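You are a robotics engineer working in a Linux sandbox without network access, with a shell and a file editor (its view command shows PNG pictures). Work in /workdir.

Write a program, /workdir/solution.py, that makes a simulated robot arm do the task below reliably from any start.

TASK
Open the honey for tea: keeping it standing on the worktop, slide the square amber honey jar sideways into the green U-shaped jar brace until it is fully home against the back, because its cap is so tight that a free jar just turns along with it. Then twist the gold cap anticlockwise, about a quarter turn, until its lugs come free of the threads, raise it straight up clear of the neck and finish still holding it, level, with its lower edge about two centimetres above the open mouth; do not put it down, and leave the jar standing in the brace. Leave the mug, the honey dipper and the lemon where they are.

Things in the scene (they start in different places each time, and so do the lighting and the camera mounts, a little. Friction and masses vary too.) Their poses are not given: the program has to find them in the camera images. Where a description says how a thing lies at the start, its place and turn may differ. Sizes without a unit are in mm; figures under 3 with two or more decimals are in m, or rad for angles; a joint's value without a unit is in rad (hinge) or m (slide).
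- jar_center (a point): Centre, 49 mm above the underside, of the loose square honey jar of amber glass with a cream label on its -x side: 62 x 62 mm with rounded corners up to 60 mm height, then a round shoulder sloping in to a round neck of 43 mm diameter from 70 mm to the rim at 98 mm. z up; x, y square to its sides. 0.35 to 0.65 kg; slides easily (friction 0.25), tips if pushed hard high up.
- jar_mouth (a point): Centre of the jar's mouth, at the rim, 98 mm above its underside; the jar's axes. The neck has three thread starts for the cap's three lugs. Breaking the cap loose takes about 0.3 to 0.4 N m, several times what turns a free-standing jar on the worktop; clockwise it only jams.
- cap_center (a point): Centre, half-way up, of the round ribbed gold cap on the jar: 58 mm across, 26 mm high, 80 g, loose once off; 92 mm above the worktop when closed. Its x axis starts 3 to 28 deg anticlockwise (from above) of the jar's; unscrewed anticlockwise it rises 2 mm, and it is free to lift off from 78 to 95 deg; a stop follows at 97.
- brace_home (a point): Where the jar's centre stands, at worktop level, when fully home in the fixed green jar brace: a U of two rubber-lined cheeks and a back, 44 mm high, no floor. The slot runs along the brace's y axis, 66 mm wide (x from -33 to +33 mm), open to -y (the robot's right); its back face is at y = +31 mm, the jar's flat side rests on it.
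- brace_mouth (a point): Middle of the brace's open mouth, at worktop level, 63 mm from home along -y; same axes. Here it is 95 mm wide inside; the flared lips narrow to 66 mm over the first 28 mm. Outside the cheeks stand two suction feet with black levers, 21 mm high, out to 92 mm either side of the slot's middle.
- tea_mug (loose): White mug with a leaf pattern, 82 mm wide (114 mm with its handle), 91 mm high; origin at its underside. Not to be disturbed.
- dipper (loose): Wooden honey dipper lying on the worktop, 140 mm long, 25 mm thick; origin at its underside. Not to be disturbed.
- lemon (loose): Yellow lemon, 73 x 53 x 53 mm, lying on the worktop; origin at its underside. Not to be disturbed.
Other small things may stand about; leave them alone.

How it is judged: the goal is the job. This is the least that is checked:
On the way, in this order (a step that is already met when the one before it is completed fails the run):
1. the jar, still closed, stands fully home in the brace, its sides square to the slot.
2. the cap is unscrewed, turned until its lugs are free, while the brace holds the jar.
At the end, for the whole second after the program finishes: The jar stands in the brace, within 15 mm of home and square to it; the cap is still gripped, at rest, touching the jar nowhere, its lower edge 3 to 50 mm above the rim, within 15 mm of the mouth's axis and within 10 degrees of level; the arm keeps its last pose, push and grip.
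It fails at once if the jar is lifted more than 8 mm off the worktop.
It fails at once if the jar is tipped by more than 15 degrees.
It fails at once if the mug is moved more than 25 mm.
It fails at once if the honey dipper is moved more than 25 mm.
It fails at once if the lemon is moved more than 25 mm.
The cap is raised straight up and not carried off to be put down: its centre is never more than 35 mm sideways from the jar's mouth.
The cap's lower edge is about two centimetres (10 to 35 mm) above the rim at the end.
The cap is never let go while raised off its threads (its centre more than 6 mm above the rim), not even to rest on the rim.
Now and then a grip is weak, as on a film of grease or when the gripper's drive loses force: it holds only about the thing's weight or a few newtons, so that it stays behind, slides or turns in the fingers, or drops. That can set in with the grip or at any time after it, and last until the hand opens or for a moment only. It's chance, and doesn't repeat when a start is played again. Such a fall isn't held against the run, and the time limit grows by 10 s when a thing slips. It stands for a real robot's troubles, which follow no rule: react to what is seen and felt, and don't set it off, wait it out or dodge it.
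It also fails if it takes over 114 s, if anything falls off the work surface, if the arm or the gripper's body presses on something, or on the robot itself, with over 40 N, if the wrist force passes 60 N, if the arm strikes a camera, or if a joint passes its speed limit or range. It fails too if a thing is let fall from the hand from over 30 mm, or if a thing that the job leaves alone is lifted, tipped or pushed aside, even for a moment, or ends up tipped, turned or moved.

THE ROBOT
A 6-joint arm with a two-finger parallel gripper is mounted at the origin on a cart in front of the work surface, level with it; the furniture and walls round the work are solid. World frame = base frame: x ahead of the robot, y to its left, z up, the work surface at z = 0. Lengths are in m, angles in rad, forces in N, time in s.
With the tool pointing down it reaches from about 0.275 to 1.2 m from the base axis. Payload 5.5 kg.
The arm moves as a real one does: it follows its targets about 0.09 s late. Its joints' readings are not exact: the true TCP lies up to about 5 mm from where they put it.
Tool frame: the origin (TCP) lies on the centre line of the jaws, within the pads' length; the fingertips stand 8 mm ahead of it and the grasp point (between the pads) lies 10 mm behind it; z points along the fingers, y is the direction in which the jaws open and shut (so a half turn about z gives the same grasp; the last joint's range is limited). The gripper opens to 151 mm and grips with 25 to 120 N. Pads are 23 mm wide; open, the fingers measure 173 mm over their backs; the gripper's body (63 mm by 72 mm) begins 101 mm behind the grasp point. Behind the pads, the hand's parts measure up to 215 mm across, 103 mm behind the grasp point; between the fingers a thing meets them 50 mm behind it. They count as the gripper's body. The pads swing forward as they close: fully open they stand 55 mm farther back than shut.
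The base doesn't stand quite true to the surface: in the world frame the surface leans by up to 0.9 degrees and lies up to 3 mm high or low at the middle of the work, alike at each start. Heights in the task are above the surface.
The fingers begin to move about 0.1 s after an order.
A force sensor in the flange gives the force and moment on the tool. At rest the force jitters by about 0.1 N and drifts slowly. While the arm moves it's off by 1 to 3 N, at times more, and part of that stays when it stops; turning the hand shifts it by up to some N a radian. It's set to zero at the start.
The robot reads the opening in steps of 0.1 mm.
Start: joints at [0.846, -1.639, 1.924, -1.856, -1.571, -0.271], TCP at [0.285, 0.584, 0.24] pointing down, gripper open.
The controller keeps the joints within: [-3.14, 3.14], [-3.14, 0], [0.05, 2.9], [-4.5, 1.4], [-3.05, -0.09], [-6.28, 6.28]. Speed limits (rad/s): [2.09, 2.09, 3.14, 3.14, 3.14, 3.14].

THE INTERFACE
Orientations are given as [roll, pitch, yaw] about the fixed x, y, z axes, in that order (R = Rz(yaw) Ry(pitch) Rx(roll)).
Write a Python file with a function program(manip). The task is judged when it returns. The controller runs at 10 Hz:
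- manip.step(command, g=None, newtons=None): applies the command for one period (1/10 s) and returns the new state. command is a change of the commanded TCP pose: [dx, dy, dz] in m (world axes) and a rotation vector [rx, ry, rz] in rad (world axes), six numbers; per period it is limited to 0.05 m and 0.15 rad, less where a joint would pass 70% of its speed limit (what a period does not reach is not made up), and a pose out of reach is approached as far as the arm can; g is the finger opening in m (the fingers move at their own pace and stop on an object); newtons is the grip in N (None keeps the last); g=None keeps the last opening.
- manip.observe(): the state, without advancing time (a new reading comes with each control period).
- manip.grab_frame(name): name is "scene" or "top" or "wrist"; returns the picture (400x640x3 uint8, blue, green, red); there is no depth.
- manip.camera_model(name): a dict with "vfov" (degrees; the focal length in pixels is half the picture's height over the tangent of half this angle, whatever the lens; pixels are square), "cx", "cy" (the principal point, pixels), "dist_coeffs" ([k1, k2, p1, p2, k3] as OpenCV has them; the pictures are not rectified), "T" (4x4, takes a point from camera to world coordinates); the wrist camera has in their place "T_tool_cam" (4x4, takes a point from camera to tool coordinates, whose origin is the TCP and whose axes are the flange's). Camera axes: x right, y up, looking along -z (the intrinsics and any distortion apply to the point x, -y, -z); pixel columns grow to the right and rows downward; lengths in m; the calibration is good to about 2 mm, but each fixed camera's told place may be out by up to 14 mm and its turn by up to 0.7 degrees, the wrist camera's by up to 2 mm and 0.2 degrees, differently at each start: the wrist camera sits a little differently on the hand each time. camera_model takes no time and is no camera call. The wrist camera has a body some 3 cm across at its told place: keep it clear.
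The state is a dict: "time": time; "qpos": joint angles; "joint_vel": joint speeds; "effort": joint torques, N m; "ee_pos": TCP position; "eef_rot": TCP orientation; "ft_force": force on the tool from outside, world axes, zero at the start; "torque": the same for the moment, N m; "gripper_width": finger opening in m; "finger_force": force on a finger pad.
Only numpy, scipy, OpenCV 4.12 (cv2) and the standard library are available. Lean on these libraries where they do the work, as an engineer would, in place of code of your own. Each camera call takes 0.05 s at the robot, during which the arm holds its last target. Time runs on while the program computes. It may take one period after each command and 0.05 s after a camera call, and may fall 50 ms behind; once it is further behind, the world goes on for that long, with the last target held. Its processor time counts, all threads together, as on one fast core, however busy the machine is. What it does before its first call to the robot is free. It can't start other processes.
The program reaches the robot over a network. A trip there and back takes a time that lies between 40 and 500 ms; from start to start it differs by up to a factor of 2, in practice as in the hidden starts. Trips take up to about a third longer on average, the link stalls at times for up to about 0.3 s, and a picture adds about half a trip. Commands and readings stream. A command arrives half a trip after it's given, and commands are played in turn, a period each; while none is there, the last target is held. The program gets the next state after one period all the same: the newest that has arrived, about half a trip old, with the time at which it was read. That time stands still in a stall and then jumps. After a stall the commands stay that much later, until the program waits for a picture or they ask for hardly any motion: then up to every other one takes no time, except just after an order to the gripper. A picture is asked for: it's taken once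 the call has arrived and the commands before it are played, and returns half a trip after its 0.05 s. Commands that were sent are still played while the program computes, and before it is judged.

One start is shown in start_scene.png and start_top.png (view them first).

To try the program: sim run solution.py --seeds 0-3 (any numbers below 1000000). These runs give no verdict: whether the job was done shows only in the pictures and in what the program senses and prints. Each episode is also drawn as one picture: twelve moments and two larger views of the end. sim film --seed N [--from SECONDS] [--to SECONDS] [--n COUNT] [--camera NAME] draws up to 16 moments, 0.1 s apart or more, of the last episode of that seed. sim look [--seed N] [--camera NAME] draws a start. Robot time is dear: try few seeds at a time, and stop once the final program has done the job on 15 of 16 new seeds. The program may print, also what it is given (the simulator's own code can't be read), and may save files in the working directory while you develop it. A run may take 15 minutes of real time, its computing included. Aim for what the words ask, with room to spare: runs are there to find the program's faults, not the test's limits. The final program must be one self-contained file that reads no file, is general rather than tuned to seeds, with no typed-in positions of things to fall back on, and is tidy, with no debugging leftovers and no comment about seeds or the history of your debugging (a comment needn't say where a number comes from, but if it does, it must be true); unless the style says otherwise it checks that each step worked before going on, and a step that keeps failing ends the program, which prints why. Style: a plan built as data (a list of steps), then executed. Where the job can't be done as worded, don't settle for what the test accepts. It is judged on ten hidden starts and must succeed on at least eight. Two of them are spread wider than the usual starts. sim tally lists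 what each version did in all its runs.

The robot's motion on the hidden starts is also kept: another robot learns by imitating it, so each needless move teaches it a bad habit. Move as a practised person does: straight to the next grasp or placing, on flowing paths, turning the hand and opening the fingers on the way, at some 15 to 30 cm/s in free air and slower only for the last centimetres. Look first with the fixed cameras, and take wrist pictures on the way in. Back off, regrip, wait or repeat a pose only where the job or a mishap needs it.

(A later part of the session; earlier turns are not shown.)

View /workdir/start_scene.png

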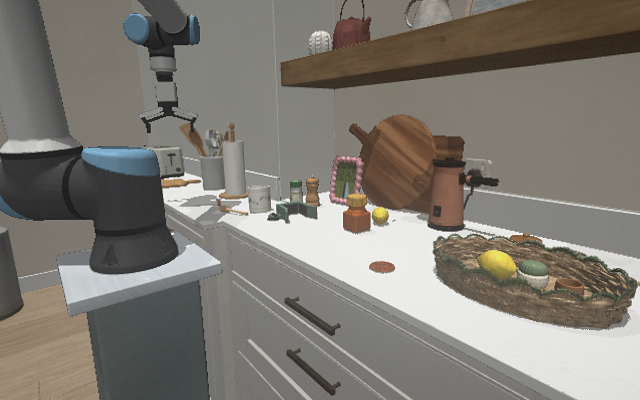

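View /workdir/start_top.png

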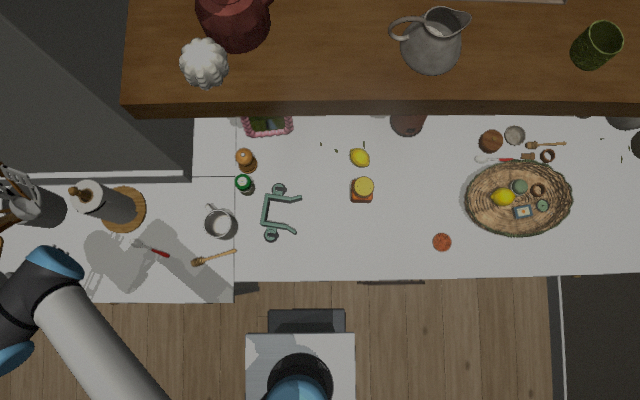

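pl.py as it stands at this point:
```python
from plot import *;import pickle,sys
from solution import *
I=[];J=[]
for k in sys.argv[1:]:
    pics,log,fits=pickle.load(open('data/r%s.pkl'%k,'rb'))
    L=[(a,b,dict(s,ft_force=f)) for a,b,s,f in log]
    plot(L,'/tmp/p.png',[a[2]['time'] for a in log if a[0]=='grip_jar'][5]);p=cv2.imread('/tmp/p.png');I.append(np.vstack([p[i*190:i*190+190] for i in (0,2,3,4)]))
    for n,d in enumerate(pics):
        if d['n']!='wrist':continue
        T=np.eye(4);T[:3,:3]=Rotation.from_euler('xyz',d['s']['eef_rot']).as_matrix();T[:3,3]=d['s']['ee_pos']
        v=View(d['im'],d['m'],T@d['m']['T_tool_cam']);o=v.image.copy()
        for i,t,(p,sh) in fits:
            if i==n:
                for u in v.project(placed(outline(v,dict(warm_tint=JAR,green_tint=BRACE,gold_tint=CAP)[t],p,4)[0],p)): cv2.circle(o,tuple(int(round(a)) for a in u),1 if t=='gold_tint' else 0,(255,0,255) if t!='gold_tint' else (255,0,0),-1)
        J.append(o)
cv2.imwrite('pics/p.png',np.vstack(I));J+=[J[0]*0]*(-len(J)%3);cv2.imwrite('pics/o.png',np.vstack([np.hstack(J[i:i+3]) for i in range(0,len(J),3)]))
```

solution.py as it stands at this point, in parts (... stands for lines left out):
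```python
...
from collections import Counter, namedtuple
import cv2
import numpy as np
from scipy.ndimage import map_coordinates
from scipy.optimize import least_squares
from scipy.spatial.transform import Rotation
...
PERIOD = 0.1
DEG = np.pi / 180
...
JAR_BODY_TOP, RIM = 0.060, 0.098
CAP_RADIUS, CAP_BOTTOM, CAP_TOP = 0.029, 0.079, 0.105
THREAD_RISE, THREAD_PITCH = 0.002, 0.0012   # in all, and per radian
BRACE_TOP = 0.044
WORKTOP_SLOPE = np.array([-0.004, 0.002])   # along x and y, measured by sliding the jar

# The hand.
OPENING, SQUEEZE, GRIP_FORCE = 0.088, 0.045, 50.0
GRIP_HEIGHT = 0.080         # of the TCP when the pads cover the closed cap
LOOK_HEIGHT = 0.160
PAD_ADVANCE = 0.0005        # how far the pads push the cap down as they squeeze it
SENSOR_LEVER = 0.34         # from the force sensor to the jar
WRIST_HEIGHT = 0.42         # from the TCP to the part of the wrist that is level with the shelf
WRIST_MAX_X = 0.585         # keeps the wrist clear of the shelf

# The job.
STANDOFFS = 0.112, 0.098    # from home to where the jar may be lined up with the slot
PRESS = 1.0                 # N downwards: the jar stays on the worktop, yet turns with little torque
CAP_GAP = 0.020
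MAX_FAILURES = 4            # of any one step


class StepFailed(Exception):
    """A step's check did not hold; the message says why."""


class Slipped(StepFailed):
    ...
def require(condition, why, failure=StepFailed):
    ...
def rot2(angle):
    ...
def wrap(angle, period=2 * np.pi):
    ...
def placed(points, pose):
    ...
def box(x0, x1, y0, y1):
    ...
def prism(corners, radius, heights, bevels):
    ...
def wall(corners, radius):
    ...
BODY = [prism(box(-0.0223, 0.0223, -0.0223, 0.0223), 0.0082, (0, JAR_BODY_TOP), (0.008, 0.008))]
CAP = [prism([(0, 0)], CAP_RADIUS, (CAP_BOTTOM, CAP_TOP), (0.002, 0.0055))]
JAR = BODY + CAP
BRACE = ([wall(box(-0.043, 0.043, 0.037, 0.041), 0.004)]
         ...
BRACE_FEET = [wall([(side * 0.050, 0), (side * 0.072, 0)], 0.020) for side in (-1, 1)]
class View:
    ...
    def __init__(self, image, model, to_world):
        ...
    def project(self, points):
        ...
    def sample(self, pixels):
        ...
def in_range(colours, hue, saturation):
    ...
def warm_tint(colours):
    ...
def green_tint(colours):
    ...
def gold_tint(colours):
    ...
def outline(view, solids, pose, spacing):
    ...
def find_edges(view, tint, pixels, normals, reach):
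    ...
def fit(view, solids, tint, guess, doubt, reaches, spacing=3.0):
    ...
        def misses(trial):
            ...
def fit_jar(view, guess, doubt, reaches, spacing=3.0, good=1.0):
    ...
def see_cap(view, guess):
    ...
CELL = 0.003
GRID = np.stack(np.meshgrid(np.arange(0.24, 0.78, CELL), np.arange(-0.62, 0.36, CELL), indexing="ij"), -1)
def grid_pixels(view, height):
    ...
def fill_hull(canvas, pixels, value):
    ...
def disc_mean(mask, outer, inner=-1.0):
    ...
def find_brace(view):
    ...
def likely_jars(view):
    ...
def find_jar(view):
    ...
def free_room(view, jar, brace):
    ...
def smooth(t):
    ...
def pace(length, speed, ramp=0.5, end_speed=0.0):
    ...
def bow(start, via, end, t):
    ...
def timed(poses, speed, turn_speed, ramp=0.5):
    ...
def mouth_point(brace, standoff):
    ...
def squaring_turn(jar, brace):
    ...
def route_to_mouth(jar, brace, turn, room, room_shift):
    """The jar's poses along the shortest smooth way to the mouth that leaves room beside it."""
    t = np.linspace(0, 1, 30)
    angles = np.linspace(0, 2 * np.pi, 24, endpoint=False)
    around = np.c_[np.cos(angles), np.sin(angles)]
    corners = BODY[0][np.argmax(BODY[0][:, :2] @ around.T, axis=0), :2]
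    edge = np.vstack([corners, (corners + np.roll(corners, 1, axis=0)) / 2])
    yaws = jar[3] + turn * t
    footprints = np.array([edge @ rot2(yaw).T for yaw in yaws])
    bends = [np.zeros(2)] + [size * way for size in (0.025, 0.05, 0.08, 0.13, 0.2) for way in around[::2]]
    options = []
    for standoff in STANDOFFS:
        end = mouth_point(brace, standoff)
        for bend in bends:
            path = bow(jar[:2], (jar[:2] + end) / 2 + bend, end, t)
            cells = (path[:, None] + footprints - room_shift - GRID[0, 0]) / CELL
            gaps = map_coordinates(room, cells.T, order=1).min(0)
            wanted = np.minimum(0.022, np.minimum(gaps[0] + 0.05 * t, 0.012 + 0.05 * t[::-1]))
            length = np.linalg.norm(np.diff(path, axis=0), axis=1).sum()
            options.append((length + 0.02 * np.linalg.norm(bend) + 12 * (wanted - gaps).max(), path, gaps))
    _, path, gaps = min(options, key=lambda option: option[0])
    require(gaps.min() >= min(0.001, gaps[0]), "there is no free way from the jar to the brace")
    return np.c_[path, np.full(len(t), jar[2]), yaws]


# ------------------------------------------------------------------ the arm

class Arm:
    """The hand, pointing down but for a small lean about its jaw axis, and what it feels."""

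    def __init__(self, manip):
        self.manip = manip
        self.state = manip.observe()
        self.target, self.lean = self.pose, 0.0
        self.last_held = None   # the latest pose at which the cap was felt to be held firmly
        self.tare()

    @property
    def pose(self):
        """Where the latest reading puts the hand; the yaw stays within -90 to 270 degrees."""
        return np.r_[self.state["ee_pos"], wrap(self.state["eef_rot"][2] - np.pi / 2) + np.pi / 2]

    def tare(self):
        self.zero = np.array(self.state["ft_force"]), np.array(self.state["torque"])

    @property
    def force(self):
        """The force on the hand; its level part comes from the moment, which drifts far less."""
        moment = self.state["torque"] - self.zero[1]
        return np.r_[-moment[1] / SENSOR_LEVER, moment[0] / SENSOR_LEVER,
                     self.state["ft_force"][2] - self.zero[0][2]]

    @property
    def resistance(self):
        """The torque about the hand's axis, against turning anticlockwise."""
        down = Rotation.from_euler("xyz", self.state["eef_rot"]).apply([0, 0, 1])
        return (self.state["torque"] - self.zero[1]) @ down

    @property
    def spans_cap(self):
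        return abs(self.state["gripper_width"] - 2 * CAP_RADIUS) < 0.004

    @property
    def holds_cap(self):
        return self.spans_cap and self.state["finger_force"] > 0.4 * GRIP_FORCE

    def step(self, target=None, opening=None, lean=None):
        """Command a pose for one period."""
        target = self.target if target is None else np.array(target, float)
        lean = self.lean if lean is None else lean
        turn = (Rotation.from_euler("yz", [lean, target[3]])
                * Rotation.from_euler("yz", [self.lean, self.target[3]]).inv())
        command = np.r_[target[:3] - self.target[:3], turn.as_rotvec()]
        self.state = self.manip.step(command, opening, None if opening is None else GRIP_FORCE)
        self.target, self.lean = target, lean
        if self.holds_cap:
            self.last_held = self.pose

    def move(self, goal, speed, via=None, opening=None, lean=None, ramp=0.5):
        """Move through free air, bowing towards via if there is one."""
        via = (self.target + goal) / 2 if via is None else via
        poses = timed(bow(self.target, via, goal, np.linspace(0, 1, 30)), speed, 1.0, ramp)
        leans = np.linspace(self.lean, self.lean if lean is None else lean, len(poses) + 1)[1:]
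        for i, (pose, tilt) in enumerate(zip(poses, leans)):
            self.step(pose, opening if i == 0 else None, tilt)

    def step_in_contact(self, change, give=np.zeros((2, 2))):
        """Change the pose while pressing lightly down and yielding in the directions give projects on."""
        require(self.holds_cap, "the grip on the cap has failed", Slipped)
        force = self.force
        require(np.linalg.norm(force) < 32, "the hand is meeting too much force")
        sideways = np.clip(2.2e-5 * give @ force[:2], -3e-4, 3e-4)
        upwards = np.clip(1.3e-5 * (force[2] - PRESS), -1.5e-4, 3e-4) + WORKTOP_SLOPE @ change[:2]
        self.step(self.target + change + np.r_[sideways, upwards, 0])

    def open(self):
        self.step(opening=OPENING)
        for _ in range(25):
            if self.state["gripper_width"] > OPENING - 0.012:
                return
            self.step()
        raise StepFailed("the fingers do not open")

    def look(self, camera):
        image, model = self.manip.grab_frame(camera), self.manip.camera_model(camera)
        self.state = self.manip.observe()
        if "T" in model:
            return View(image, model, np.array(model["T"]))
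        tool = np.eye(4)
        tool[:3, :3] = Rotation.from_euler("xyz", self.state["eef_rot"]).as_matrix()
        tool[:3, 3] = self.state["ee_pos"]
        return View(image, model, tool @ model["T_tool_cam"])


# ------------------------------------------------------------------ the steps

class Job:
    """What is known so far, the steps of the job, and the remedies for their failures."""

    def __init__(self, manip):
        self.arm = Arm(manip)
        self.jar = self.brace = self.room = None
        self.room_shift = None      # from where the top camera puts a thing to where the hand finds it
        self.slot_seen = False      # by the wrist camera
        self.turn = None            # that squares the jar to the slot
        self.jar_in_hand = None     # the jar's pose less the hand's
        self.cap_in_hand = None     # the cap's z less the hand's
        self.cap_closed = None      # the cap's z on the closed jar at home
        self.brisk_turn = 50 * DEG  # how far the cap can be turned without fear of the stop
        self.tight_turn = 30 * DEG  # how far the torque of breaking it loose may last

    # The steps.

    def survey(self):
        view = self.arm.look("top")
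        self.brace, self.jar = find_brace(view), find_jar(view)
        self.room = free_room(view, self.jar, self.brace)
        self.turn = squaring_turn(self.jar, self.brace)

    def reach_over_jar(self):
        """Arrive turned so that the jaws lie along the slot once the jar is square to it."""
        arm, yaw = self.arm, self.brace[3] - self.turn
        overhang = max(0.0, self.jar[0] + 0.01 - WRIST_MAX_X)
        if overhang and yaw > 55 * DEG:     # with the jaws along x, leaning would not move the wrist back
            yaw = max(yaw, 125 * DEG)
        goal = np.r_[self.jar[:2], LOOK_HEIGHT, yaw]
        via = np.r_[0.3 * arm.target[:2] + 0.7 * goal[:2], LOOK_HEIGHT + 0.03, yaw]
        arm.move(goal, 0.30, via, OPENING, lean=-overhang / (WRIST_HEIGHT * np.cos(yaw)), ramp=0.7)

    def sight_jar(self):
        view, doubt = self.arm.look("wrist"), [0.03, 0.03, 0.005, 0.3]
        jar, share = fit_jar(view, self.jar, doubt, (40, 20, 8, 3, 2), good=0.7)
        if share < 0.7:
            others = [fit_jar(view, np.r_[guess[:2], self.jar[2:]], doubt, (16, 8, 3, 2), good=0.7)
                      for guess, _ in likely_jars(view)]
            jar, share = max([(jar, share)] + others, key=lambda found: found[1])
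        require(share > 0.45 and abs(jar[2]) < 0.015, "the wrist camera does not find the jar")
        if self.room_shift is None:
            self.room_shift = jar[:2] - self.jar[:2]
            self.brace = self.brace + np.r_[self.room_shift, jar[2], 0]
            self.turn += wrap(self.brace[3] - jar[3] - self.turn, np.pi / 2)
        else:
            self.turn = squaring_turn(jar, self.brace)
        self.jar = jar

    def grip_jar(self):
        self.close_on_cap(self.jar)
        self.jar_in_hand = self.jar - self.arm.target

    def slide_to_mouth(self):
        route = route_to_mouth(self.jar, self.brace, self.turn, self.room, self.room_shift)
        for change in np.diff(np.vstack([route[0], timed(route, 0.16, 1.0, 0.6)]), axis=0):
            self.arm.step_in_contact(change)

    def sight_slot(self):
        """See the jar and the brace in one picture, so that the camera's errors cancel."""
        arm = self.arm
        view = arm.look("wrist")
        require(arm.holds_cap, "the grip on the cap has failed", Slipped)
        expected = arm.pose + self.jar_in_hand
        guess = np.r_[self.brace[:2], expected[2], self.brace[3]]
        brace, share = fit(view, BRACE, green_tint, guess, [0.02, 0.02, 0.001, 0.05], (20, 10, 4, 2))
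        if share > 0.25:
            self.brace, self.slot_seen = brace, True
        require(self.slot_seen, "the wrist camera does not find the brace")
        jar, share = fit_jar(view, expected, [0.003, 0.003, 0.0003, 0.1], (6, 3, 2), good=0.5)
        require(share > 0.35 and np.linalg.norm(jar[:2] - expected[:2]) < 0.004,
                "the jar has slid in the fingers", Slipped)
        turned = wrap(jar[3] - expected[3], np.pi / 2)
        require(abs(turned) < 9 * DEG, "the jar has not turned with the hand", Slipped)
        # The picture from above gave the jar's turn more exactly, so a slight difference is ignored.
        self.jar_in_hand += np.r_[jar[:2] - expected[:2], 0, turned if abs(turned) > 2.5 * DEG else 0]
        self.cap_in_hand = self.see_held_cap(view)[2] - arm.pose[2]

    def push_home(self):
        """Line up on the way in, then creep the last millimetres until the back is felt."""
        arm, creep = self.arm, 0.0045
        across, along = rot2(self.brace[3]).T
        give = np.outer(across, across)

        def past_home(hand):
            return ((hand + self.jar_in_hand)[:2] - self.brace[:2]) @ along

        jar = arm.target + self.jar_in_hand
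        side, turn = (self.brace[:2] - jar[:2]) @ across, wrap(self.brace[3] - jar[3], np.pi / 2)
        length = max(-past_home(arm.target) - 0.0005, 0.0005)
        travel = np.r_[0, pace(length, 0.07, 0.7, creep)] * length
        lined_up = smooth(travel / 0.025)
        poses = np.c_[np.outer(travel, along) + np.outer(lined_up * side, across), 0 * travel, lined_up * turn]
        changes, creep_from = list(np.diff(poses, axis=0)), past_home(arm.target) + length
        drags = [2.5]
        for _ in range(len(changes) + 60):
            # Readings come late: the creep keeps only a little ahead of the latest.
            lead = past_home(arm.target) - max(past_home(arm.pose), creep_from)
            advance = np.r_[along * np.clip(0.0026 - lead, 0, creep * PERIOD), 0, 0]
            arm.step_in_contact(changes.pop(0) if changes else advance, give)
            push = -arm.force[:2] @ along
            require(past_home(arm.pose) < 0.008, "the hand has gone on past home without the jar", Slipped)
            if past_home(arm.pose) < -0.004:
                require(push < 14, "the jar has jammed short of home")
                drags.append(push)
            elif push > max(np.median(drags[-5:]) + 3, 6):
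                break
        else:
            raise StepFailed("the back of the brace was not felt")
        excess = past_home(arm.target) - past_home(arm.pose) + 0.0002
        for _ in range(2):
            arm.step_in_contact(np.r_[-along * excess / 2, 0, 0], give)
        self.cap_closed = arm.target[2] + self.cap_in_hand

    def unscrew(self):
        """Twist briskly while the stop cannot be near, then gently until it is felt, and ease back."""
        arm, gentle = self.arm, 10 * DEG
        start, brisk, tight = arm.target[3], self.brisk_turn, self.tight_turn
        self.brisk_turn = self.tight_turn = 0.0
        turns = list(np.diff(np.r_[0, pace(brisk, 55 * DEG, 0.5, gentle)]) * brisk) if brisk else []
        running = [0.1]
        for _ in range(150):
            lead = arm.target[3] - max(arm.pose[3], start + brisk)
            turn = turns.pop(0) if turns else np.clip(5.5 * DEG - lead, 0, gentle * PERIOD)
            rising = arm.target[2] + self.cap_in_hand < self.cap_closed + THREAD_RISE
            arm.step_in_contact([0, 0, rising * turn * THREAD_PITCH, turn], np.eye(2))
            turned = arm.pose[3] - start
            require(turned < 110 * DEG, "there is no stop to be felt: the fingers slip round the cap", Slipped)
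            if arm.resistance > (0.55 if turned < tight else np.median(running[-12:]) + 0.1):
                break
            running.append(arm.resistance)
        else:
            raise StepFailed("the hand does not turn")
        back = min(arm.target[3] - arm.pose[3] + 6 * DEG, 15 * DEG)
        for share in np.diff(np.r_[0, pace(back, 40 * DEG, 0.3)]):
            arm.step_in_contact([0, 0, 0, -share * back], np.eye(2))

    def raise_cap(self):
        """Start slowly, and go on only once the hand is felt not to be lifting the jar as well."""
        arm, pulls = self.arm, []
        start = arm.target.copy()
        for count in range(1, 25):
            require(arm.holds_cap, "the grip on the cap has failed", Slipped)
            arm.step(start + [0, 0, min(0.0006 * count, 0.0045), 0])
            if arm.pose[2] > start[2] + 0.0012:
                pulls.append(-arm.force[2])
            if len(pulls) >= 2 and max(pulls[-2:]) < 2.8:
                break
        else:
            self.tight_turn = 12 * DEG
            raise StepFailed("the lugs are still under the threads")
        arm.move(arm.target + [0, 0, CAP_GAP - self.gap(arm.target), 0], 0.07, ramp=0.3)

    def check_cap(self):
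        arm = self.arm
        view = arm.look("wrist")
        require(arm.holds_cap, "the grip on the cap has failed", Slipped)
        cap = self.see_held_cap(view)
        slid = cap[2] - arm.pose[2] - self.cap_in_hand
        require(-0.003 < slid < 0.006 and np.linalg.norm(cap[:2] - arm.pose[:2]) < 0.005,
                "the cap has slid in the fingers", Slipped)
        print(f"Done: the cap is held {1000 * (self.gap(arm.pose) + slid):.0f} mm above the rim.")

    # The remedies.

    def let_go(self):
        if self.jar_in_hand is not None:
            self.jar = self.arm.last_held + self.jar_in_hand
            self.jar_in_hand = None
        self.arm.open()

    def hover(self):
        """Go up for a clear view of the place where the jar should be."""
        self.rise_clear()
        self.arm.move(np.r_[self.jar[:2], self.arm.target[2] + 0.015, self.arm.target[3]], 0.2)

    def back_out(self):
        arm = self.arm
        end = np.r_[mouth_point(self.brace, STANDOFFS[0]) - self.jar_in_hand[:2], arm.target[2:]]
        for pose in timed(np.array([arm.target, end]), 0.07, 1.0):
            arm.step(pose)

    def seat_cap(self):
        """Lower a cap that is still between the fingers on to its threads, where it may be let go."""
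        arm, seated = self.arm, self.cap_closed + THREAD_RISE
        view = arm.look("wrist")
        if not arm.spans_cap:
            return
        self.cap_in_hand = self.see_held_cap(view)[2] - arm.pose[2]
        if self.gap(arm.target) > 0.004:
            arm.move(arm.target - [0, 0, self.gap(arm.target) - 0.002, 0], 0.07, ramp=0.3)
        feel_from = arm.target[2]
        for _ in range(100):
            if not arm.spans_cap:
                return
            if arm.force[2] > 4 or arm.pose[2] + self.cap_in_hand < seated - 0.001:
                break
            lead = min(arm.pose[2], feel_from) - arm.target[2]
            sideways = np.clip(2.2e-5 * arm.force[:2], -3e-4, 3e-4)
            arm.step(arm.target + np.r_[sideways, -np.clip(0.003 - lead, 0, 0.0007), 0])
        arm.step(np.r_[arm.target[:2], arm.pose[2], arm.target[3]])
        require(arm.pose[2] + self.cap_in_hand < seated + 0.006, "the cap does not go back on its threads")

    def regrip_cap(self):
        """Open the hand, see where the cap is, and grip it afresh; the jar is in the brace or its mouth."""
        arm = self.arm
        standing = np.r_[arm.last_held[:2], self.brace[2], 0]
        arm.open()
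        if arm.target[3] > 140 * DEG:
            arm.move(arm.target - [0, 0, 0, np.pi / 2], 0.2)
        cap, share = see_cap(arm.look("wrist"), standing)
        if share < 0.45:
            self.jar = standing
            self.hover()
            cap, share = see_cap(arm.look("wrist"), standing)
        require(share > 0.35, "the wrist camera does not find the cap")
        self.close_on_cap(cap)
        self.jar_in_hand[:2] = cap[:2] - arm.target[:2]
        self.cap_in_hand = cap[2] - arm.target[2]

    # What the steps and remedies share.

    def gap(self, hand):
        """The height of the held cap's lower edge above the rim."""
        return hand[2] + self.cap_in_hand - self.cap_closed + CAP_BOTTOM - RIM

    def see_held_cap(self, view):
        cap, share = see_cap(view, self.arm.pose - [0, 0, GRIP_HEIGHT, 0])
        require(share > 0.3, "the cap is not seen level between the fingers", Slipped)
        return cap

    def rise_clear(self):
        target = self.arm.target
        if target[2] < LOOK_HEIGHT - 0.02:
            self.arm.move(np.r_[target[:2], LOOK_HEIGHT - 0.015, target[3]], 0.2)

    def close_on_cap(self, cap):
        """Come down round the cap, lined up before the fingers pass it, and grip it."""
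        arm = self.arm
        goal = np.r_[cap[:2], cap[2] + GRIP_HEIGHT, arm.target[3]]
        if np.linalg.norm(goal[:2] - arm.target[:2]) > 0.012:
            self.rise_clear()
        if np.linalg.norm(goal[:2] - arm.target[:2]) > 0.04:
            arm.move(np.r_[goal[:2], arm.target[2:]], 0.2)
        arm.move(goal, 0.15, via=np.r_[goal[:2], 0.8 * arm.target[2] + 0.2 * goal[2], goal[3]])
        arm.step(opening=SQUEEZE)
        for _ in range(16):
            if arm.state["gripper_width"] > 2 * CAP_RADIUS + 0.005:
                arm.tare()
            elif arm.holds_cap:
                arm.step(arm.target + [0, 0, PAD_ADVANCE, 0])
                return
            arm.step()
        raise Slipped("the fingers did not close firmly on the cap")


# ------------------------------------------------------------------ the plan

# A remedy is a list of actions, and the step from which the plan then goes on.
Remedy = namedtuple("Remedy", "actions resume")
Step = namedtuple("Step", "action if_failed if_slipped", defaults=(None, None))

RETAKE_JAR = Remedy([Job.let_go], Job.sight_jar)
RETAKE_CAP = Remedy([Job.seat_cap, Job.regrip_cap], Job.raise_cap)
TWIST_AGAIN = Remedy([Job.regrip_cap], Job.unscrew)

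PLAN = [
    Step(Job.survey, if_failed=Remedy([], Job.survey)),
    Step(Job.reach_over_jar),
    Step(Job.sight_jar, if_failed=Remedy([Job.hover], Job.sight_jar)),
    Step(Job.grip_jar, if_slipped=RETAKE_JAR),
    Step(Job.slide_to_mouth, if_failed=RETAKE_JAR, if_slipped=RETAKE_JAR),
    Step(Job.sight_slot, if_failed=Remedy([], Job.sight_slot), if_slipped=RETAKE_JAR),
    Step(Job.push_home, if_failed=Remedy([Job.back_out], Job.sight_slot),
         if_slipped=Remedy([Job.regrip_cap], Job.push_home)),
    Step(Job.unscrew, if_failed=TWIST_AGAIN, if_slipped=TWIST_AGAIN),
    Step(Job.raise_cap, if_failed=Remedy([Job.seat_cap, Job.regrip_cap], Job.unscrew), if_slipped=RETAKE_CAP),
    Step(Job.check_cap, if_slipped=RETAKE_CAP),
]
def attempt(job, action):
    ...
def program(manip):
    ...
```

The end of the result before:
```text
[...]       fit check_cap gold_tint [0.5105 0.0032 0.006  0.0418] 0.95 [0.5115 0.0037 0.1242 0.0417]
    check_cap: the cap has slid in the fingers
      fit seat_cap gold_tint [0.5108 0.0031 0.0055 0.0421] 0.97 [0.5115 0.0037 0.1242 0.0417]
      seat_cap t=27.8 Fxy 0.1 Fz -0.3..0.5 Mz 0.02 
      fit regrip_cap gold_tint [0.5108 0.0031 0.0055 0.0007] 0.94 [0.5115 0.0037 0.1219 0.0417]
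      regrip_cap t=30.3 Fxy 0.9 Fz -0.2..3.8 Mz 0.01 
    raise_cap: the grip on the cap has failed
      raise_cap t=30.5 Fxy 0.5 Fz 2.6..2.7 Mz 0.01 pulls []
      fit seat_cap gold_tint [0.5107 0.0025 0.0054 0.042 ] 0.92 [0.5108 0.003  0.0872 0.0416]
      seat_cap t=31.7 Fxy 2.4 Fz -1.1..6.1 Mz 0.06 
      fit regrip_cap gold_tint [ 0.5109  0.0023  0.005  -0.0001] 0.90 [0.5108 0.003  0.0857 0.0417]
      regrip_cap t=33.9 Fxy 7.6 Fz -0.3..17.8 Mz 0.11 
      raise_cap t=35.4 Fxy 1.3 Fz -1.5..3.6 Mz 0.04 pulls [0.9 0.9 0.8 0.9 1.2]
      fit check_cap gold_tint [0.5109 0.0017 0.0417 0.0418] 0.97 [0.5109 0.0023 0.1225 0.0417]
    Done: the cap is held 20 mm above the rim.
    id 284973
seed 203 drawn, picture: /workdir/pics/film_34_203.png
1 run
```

```bash
cd /workdir; python3 -c "
import pickle,numpy as np
np.set_printoptions(precision=2,suppress=True,linewidth=200)
for k,a,b in (('281702',35.2,44.5),('284973',29.8,31.5)):
  p,l,f=pickle.load(open('data/r%s.pkl'%k,'rb'))
  for t,c,s,F in l:
    if a<s['time']<b: print(t,'%.2f'%s['time'],s['ee_pos']*1e3,F,'%.1f %.1f'%(s['gripper_width']*1e3,s['finger_force']))
"; python3 pl.py 281702 284973
```

View /workdir/pics/film_32_201.png

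```text
raise_cap 35.27 [ 493.64 -119.33   89.84] [ 0.59 -0.9   0.06] 56.5 53.2
raise_cap 35.37 [ 493.61 -119.31   90.41] [ 0.56 -0.84 -0.21] 56.5 53.2
raise_cap 35.45 [ 493.64 -119.32   90.84] [ 0.49 -0.65 -0.06] 56.5 53.2
raise_cap 35.55 [ 493.62 -119.29   91.06] [ 0.48 -0.52 -0.  ] 56.5 53.2
raise_cap 35.68 [ 493.58 -119.27   91.38] [ 0.41 -0.45  0.1 ] 56.5 53.2
raise_cap 35.75 [ 493.47 -119.19   92.37] [ 0.4  -0.26 -0.62] 56.5 53.2
raise_cap 35.85 [ 493.41 -119.17   96.03] [-0.12 -0.01 -0.84] 56.5 53.2
regrip_cap 37.38 [ 493.62 -119.27  123.33] [-0.12  0.09  0.7 ] 45.0 0.0
regrip_cap 37.58 [ 493.6  -119.27  123.32] [-0.1   0.09  0.93] 45.0 0.0
regrip_cap 37.66 [ 493.61 -119.28  123.32] [-0.11  0.1   0.89] 45.0 0.0
regrip_cap 37.76 [ 493.61 -119.25  123.31] [-0.1   0.1   0.73] 45.0 0.0
regrip_cap 37.89 [ 493.62 -119.26  123.31] [-0.12  0.11  1.02] 45.0 0.0
regrip_cap 37.98 [ 493.61 -119.25  123.33] [-0.13  0.11  1.  ] 45.0 0.0
regrip_cap 38.08 [ 493.59 -119.25  123.28] [-0.11  0.12  0.9 ] 56.7 0.0
regrip_cap 38.16 [ 493.59 -119.27  123.29] [-0.15  0.12  1.05] 70.0 0.0
regrip_cap 38.26 [ 493.61 -119.26  123.31] [-0.14  0.11  0.98] 86.0 0.0
regrip_cap 38.40 [ 493.63 -119.29  123.34] [-0.13  0.12  1.39] 88.0 0.0
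regrip_cap 38.50 [ 493.62 -119.27  123.32] [-0.1   0.09  0.82] 88.0 0.0
regrip_cap 38.58 [ 493.61 -119.27  123.32] [-0.1   0.11  0.92] 88.0 0.0
regrip_cap 38.68 [ 493.6  -119.25  123.31] [-0.12  0.08  0.8 ] 88.0 0.0
regrip_cap 38.77 [ 493.61 -119.27  123.32] [-0.11  0.09  0.96] 88.0 0.0
regrip_cap 38.87 [ 493.62 -119.27  123.31] [-0.1   0.1   0.91] 88.0 0.0
regrip_cap 38.90 [ 493.61 -119.26  123.3 ] [-0.13  0.11  0.58] 88.0 0.0
regrip_cap 39.00 [ 493.62 -119.26  123.33] [-0.12  0.09  0.78] 88.0 0.0
regrip_cap 39.16 [ 493.6  -119.26  123.31] [-0.1   0.1   1.01] 88.0 0.0
regrip_cap 39.26 [ 493.61 -119.26  123.32] [-0.06  0.08  0.4 ] 88.0 0.0
regrip_cap 39.36 [ 493.61 -119.26  123.31] [-0.1   0.06  1.03] 88.0 0.0
regrip_cap 39.42 [ 493.61 -119.26  123.3 ] [-0.04  0.03  0.46] 88.0 0.0
regrip_cap 39.45 [ 493.61 -119.26  123.32] [-0.08  0.03  1.36] 88.0 0.0
regrip_cap 39.55 [ 493.61 -119.25  123.31] [-0.08 -0.    1.  ] 88.0 0.0
regrip_cap 39.74 [ 493.61 -119.27  123.32] [-0.09  0.02  0.36] 88.0 0.0
regrip_cap 39.85 [ 493.62 -119.27  123.31] [-0.09  0.03  0.62] 88.0 0.0
regrip_cap 39.95 [ 493.61 -119.27  123.32] [-0.17 -0.03  0.87] 88.0 0.0
regrip_cap 40.04 [ 493.6  -119.25  123.29] [-0.06 -0.03  0.32] 88.0 0.0
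regrip_cap 40.14 [ 493.62 -119.26  123.33] [-0.13 -0.03  1.3 ] 88.0 0.0
regrip_cap 40.28 [ 493.62 -119.26  123.32] [-0.13 -0.03  0.98] 88.0 0.0
regrip_cap 40.33 [ 493.61 -119.26  123.31] [-0.12 -0.08  0.65] 88.0 0.0
regrip_cap 41.35 [ 493.61 -119.26  123.31] [-0.19 -0.08  0.59] 88.0 0.0
regrip_cap 41.43 [ 493.64 -119.29  123.34] [-0.19 -0.05  0.39] 88.0 0.0
regrip_cap 41.53 [ 493.61 -119.27  123.32] [-0.21 -0.06  0.57] 88.0 0.0
regrip_cap 41.62 [ 493.6  -119.27  123.31] [-0.18 -0.06  0.29] 88.0 0.0
regrip_cap 41.72 [ 493.58 -119.26  123.29] [-0.19 -0.06  0.34] 88.0 0.0
regrip_cap 41.85 [ 493.66 -119.29  123.13] [-0.23 -0.05  0.47] 88.0 0.0
regrip_cap 41.95 [ 494.07 -119.42  121.66] [-0.22 -0.03  0.27] 88.0 0.0
regrip_cap 42.03 [ 494.57 -119.68  118.19] [-0.24 -0.03  1.02] 88.0 0.0
regrip_cap 42.13 [ 495.09 -119.91  111.5 ] [-0.17 -0.07  1.72] 88.0 0.0
regrip_cap 42.23 [ 495.37 -120.01  103.33] [-0.  0.  0.] 88.0 0.0
regrip_cap 42.33 [ 495.44 -120.03   95.46] [-0.  0.  0.] 88.0 0.0
regrip_cap 42.45 [ 495.39 -119.98   88.95] [-0.  0.  0.] 88.0 0.0
regrip_cap 42.53 [ 495.37 -119.98   86.78] [-0.  0.  0.] 88.0 0.0
regrip_cap 42.62 [ 495.44 -120.     86.21] [-0.  0.  0.] 88.0 0.0
regrip_cap 42.72 [ 495.52 -120.05   86.17] [-0.  0.  0.] 76.3 0.0
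regrip_cap 42.81 [ 495.53 -120.06   86.17] [-0.  0.  0.] 61.7 0.0
regrip_cap 42.93 [ 495.7  -120.14   86.36] [-0.01 -0.01  0.11] 56.4 54.6
regrip_cap 43.03 [ 495.66 -120.16   86.34] [-0.46  0.29  2.69] 56.4 54.6
raise_cap 43.15 [ 495.59 -120.11   86.26] [-0.44  0.28  2.21] 57.7 10.7
seat_cap 44.01 [ 495.49 -120.03   87.23] [-0.05  0.   -0.74] 57.7 9.5
seat_cap 44.11 [ 495.48 -120.02   87.22] [-0.05  0.   -0.96] 57.7 9.5
seat_cap 44.20 [ 495.47 -120.02   87.21] [-0.04  0.01 -0.87] 57.7 9.5
seat_cap 44.30 [ 495.49 -120.03   87.24] [-0.03  0.01 -0.61] 57.7 9.5
seat_cap 44.40 [ 495.49 -120.03   87.13] [-0.04  0.   -0.85] 57.7 9.5
regrip_cap 29.87 [510.63   3.14  87.05] [-0.  0.  0.] 88.0 0.0
regrip_cap 29.95 [510.67   3.14  85.73] [-0.  0.  0.] 88.0 0.0
regrip_cap 30.10 [510.81   3.08  85.51] [-0.  0.  0.] 73.7 0.0
regrip_cap 30.22 [510.86   3.09  85.55] [-0.  0.  0.] 56.8 53.4
regrip_cap 30.32 [511.     3.04  85.7 ] [-0.82  0.25  3.82] 56.8 53.1
raise_cap 30.40 [511.02   3.02  85.71] [-0.48  0.14  2.56] 56.8 53.1
raise_cap 30.50 [510.95   3.05  85.64] [-0.39  0.13  2.69] 58.0 17.3
seat_cap 31.04 [510.84   3.06  87.22] [ 0.35 -0.63 -1.03] 56.4 57.3
seat_cap 31.17 [510.82   3.05  87.2 ] [ 0.44 -0.62 -1.13] 56.4 57.3
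seat_cap 31.25 [510.82   3.06  87.21] [ 0.47 -0.63 -1.03] 56.4 57.3
seat_cap 31.38 [510.86   3.05  86.79] [ 0.45 -0.65 -1.03] 56.4 57.3
seat_cap 31.49 [510.93   3.01  86.16] [ 0.2  -0.48 -0.98] 56.4 57.4
```

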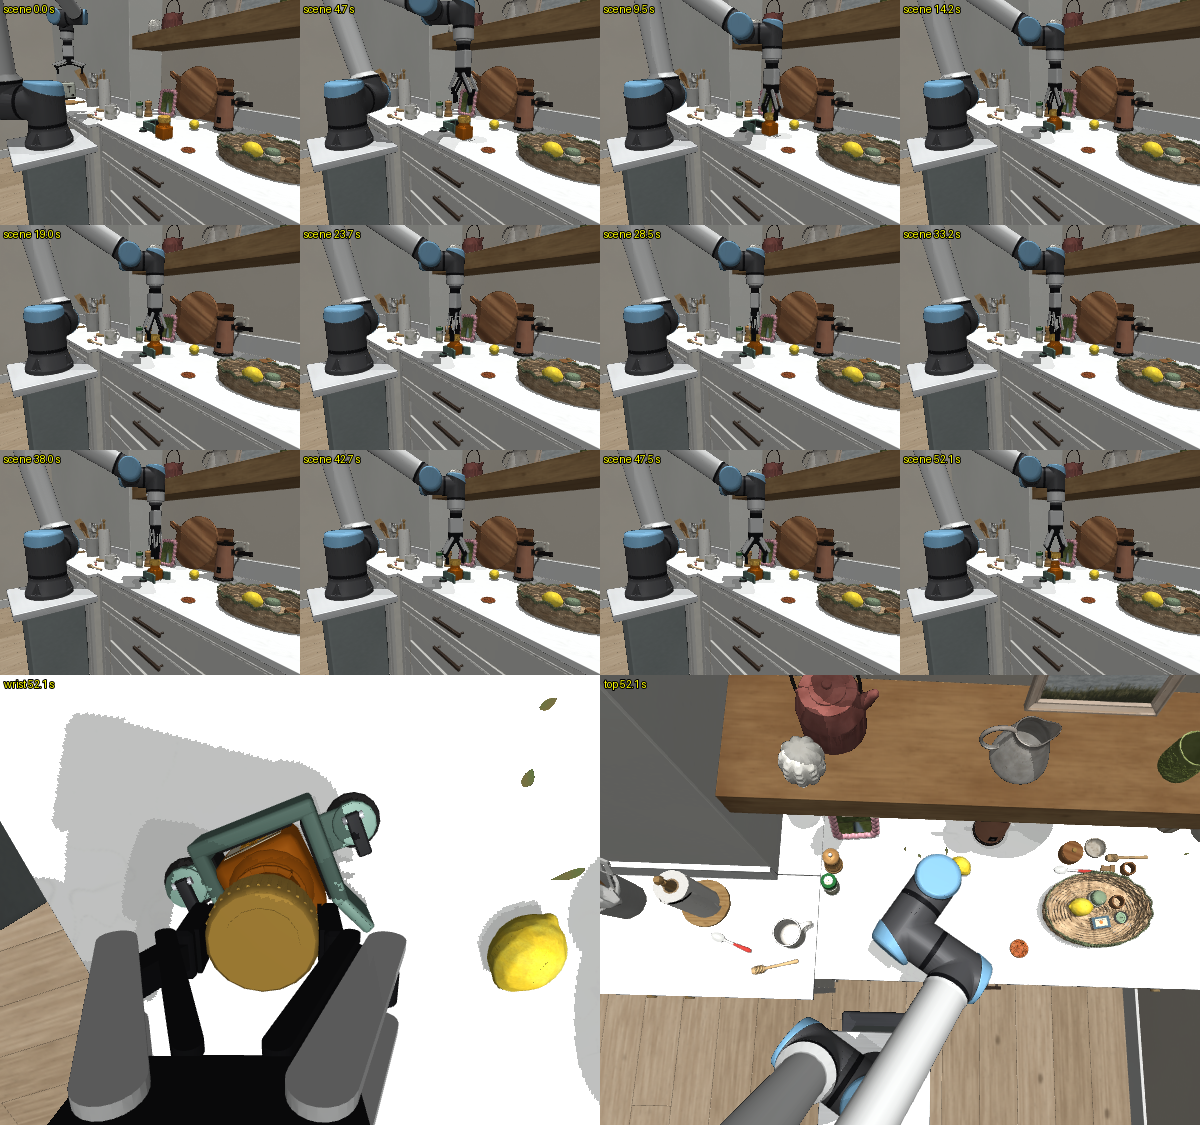

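```bash
cd /workdir; python3 - <<'E'
s=open('solution.py').read()
def rep(a,b):
    global s
    assert s.count(a)==1,a
    s=s.replace(a,b)
def between(a,b,new):
    global s
    i=s.index(a);j=s.index(b,i)
    s=s[:i]+new+s[j:]
rep("PAD_ADVANCE = 0.0005        # how far the pads push the cap down as they squeeze it\n","")
rep("                arm.step(arm.target + [0, 0, PAD_ADVANCE, 0])\n","")
rep("MAX_FAILURES = 4","MAX_FAILURES = 5")
rep("        self.target, self.lean = self.pose, 0.0\n        self.last_held = None   # the latest pose at which the cap was felt to be held firmly\n",
"        self.target, self.lean = np.r_[self.state[\"ee_pos\"], self.state[\"eef_rot\"][2]], 0.0\n        self.last_held = None   # the latest pose at which the cap was felt between the fingers\n")
between('        """Where the latest reading puts',"    def tare",'''        """Where the latest reading puts the hand."""
        return np.r_[self.state["ee_pos"], self.target[3] + wrap(self.state["eef_rot"][2] - self.target[3])]

''')
rep("        if self.holds_cap:\n            self.last_held","        if self.spans_cap and self.state[\"finger_force\"] > 0.1:\n            self.last_held")
rep('''        self.close_on_cap(self.jar)
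        self.jar_in_hand = self.jar - self.arm.target
''','''        yaw = self.arm.target[3]
        if yaw + self.turn < self.brace[3] - 25 * DEG and not self.arm.lean:   # the slot would be out of sight
            yaw = self.brace[3] - self.turn
        self.jar_in_hand = np.r_[0, 0, -GRIP_HEIGHT, self.jar[3] - yaw]
        self.close_on_cap(self.jar, yaw)
''')
rep("        self.brisk_turn = self.tight_turn = 0.0\n","")
rep("* brisk) if brisk else []","* brisk) if brisk > 0 else []")
rep('''            turned = arm.pose[3] - start
''','''            self.brisk_turn, self.tight_turn = np.maximum(np.r_[brisk, tight] - (arm.target[3] - start), 0)
            turned = arm.pose[3] - start
''')
rep("(0.55 if turned < tight else np.median(running[-12:]) + 0.1)","(0.55 if tight > max(turned, 0) else min(np.median(running[-12:]) + 0.1, 0.3))")
rep("self.tight_turn = 12 * DEG","self.tight_turn = max(self.tight_turn, 12 * DEG)")
rep("max(pulls[-2:]) < 2.8","max(pulls[-2:]) < 3.0")
rep("# how far the cap can be turned without fear of the stop","# how much farther the cap can be turned without fear of the stop")
rep("# how far the torque of breaking it loose may last","# how much farther the torque of breaking it loose may last")
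between("    def let_go(self):","    def hover",'''    def let_go(self):
        arm = self.arm
        arm.open()
        if arm.last_held is not None:
            self.jar, arm.last_held = arm.last_held + self.jar_in_hand, None

    def wind_back(self):
        """Leave the open hand room for a whole twist."""
        if self.arm.target[3] > 140 * DEG:
            self.arm.move(self.arm.target - [0, 0, 0, np.pi / 2], 0.2)

''')
rep('''        arm, seated = self.arm, self.cap_closed + THREAD_RISE
        view = arm.look("wrist")
        if not arm.spans_cap:
            return
        self.cap_in_hand = self.see_held_cap(view)[2] - arm.pose[2]
''','''        arm = self.arm
        view = arm.look("wrist")
        if not arm.spans_cap:
            return
        cap, share = see_cap(view, arm.pose - [0, 0, GRIP_HEIGHT, 0])
        if share > 0.2:
            self.cap_in_hand = cap[2] - arm.pose[2]
''')
rep("if arm.force[2] > 4 or arm.pose[2] + self.cap_in_hand < seated - 0.001:","if arm.force[2] > 3 or arm.pose[2] + self.cap_in_hand < self.cap_closed - 0.002:")
rep('require(arm.pose[2] + self.cap_in_hand < seated + 0.006, "the cap does not go back on its threads")','require(self.gap(arm.pose) < -0.010, "the cap does not go back on its threads")')
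between("    def regrip_cap(self):","        cap, share = see_cap(arm.look",'''    def regrip_cap(self):
        """See where the cap is and grip it afresh; the jar is in the brace or its mouth."""
        arm = self.arm
        standing = np.r_[self.jar[:2], self.brace[2], 0]
''')
rep("            self.jar = standing\n","")
rep('''        self.close_on_cap(cap)
        self.jar_in_hand[:2] = cap[:2] - arm.target[:2]
        self.cap_in_hand = cap[2] - arm.target[2]
''','''        self.jar_in_hand[:2], self.cap_in_hand = 0, -GRIP_HEIGHT
        self.close_on_cap(cap, arm.target[3])
''')
rep("def close_on_cap(self, cap):","def close_on_cap(self, cap, yaw):")
rep("cap[2] + GRIP_HEIGHT, arm.target[3]]","cap[2] + GRIP_HEIGHT, yaw]")
rep("RETAKE_CAP = Remedy([Job.seat_cap, Job.regrip_cap], Job.raise_cap)\nTWIST_AGAIN = Remedy([Job.regrip_cap], Job.unscrew)",
"RETAKE_CAP = Remedy([Job.seat_cap, Job.let_go, Job.regrip_cap], Job.raise_cap)\nTWIST_AGAIN = Remedy([Job.let_go, Job.wind_back, Job.regrip_cap], Job.unscrew)\nSEAT_AND_TWIST = Remedy([Job.seat_cap] + TWIST_AGAIN.actions, Job.unscrew)")
rep("if_slipped=Remedy([Job.regrip_cap], Job.push_home)","if_slipped=Remedy([Job.let_go, Job.regrip_cap], Job.push_home)")
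rep("if_failed=Remedy([Job.seat_cap, Job.regrip_cap], Job.unscrew)","if_failed=SEAT_AND_TWIST")
open('solution.py','w').write(s)
E
sed -i 's/VERB=True/VERB=False/' harness.py
t(){ cp fault.py f$1.py; echo "$3" >> f$1.py; cat solution.py harness.py f$1.py > run$1.py; sim run run$1.py --seeds $2 > out$1.txt; cat out$1.txt; }
t 1 204 "EV=[('push_home',12,'weak'),('unscrew',5,'stop'),('raise_cap',17,'blip')]"
t 2 203 "EV=[('slide_to_mouth',6,'grease'),('unscrew',4,'weak'),('raise_cap',14,'weak')]"
t 3 143 "EV=[];WRIST_MAX_X=.555"
```

```text
seed 204: ran (42.53 s, 0.07 s of it while the program computed)
  peaks (forces smoothed over 0.04 s; joint_speed as a share of its limit): {'wrist_N': 28.89, 'joint_speed': 0.34}
  printed:
      grip_jar t=7.0 Fxy 0.2 Fz -1.7..0.8 Mz 0.00 
      slide_to_mouth t=8.7 Fxy 2.5 Fz -2.7..16.0 Mz -0.01 turn -7
       INJECT weak push_home
    push_home: the grip on the cap has failed
      push_home t=10.7 Fxy 2.8 Fz 1.3..2.1 Mz -0.02 home [  0.9 -97. ]
      let_go t=11.5 Fxy 2.4 Fz -4.1..1.9 Mz -0.01 
      regrip_cap t=13.6 Fxy 0.1 Fz -0.0..0.2 Mz 0.00 
      push_home t=16.5 Fxy 9.4 Fz -1.5..5.5 Mz -0.02 home [1.3 1.4]
       INJECT stop unscrew
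      unscrew t=17.7 Fxy 16.7 Fz -1.8..8.5 Mz 0.72 turn max 12 end -3
       INJECT blip raise_cap
    raise_cap: the grip on the cap has failed
      raise_cap t=19.9 Fxy 4.2 Fz -8.3..-2.8 Mz -0.06 pulls [7.9 7.8 8.3 7.8]
      seat_cap t=20.8 Fxy 1.8 Fz 7.4..7.4 Mz -0.02 
      let_go t=21.6 Fxy 1.9 Fz -3.9..8.0 Mz -0.00 
      regrip_cap t=23.6 Fxy 0.1 Fz -0.0..0.4 Mz 0.02 
    raise_cap: the lugs are still under the threads
      raise_cap t=26.0 Fxy 4.0 Fz -6.2..14.8 Mz 0.02 pulls [5.6 5.5 5.6 5.5 5.6 5.7]
      seat_cap t=28.2 Fxy 3.5 Fz -6.3..5.8 Mz 0.01 
      let_go t=29.0 Fxy 11.5 Fz -4.1..27.2 Mz 0.04 
      regrip_cap t=30.9 Fxy 0.1 Fz -0.1..0.1 Mz 0.01 
      unscrew t=38.5 Fxy 10.1 Fz -0.6..9.2 Mz 0.61 turn max 81 end 71
      raise_cap t=40.3 Fxy 10.7 Fz -1.0..3.9 Mz 0.39 pulls [0.9 0.9 0.6 0.8 0.5]
    Done: the cap is held 19 mm above the rim.
    id 288717
seed 204 drawn, picture: /workdir/pics/film_35_204.png
1 run
seed 203: ran (40.37 s, 0.2 s of it while the program computed)
  peaks (forces smoothed over 0.04 s; joint_speed as a share of its limit): {'wrist_N': 14.63, 'joint_speed': 0.32}
  printed:
      grip_jar t=6.4 Fxy 0.5 Fz -0.7..1.7 Mz 0.01 
       INJECT grease slide_to_mouth
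      slide_to_mouth t=8.0 Fxy 3.0 Fz -2.0..4.8 Mz -0.01 turn -38
    sight_slot: the jar has slid in the fingers
      let_go t=9.1 Fxy 1.4 Fz 0.3..0.4 Mz -0.02 
      grip_jar t=12.9 Fxy 0.2 Fz -2.3..1.1 Mz 0.01 
      slide_to_mouth t=14.8 Fxy 2.9 Fz -0.4..8.0 Mz 0.01 turn -64
      push_home t=18.9 Fxy 9.1 Fz -0.5..2.0 Mz -0.01 home [0.7 2.2]
       INJECT weak unscrew
    unscrew: the grip on the cap has failed
      unscrew t=19.3 Fxy 12.2 Fz 0.1..1.0 Mz -0.01 turn max 7 end 7
      let_go t=20.0 Fxy 2.1 Fz -0.4..1.3 Mz 0.05 
      regrip_cap t=21.6 Fxy 1.4 Fz -0.3..11.1 Mz 0.00 
      unscrew t=27.4 Fxy 6.7 Fz -0.2..6.2 Mz 0.51 turn max 78 end 68
       INJECT weak raise_cap
      raise_cap t=29.0 Fxy 5.5 Fz -1.8..1.3 Mz 0.07 pulls [0.5 0.7 0.6 0.7 0.9]
    check_cap: the grip on the cap has failed
      seat_cap t=34.5 Fxy 1.0 Fz -1.3..4.8 Mz 0.04 
      let_go t=35.2 Fxy 2.4 Fz 0.4..14.2 Mz 0.03 
      regrip_cap t=36.8 Fxy 0.2 Fz -0.0..0.4 Mz 0.00 
      raise_cap t=38.4 Fxy 0.5 Fz -2.0..3.2 Mz 0.01 pulls [0.7 0.6 0.6 0.6]
    Done: the cap is held 20 mm above the rim.
    id 284973
seed 203 drawn, picture: /workdir/pics/film_36_203.png
1 run
seed 143: ran (20.39 s, 0.05 s of it while the program computed)
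  peaks (forces smoothed over 0.04 s; joint_speed as a share of its limit): {'wrist_N': 10.29, 'joint_speed': 0.34}
  printed:
      grip_jar t=6.6 Fxy 0.8 Fz -1.5..1.9 Mz 0.01 
      slide_to_mouth t=8.6 Fxy 2.3 Fz -1.6..10.8 Mz -0.01 turn -78
      push_home t=13.1 Fxy 7.9 Fz 0.3..2.2 Mz -0.01 home [0.8 3.3]
      unscrew t=16.5 Fxy 12.0 Fz -0.6..4.3 Mz 0.24 turn max 61 end 51
      raise_cap t=18.4 Fxy 7.3 Fz -2.1..1.9 Mz 0.14 pulls [0.5 1.3 1.2 0.9]
    Done: the cap is held 20 mm above the rim.
    id 327016
seed 143 drawn, picture: /workdir/pics/film_37_143.png
1 run
```

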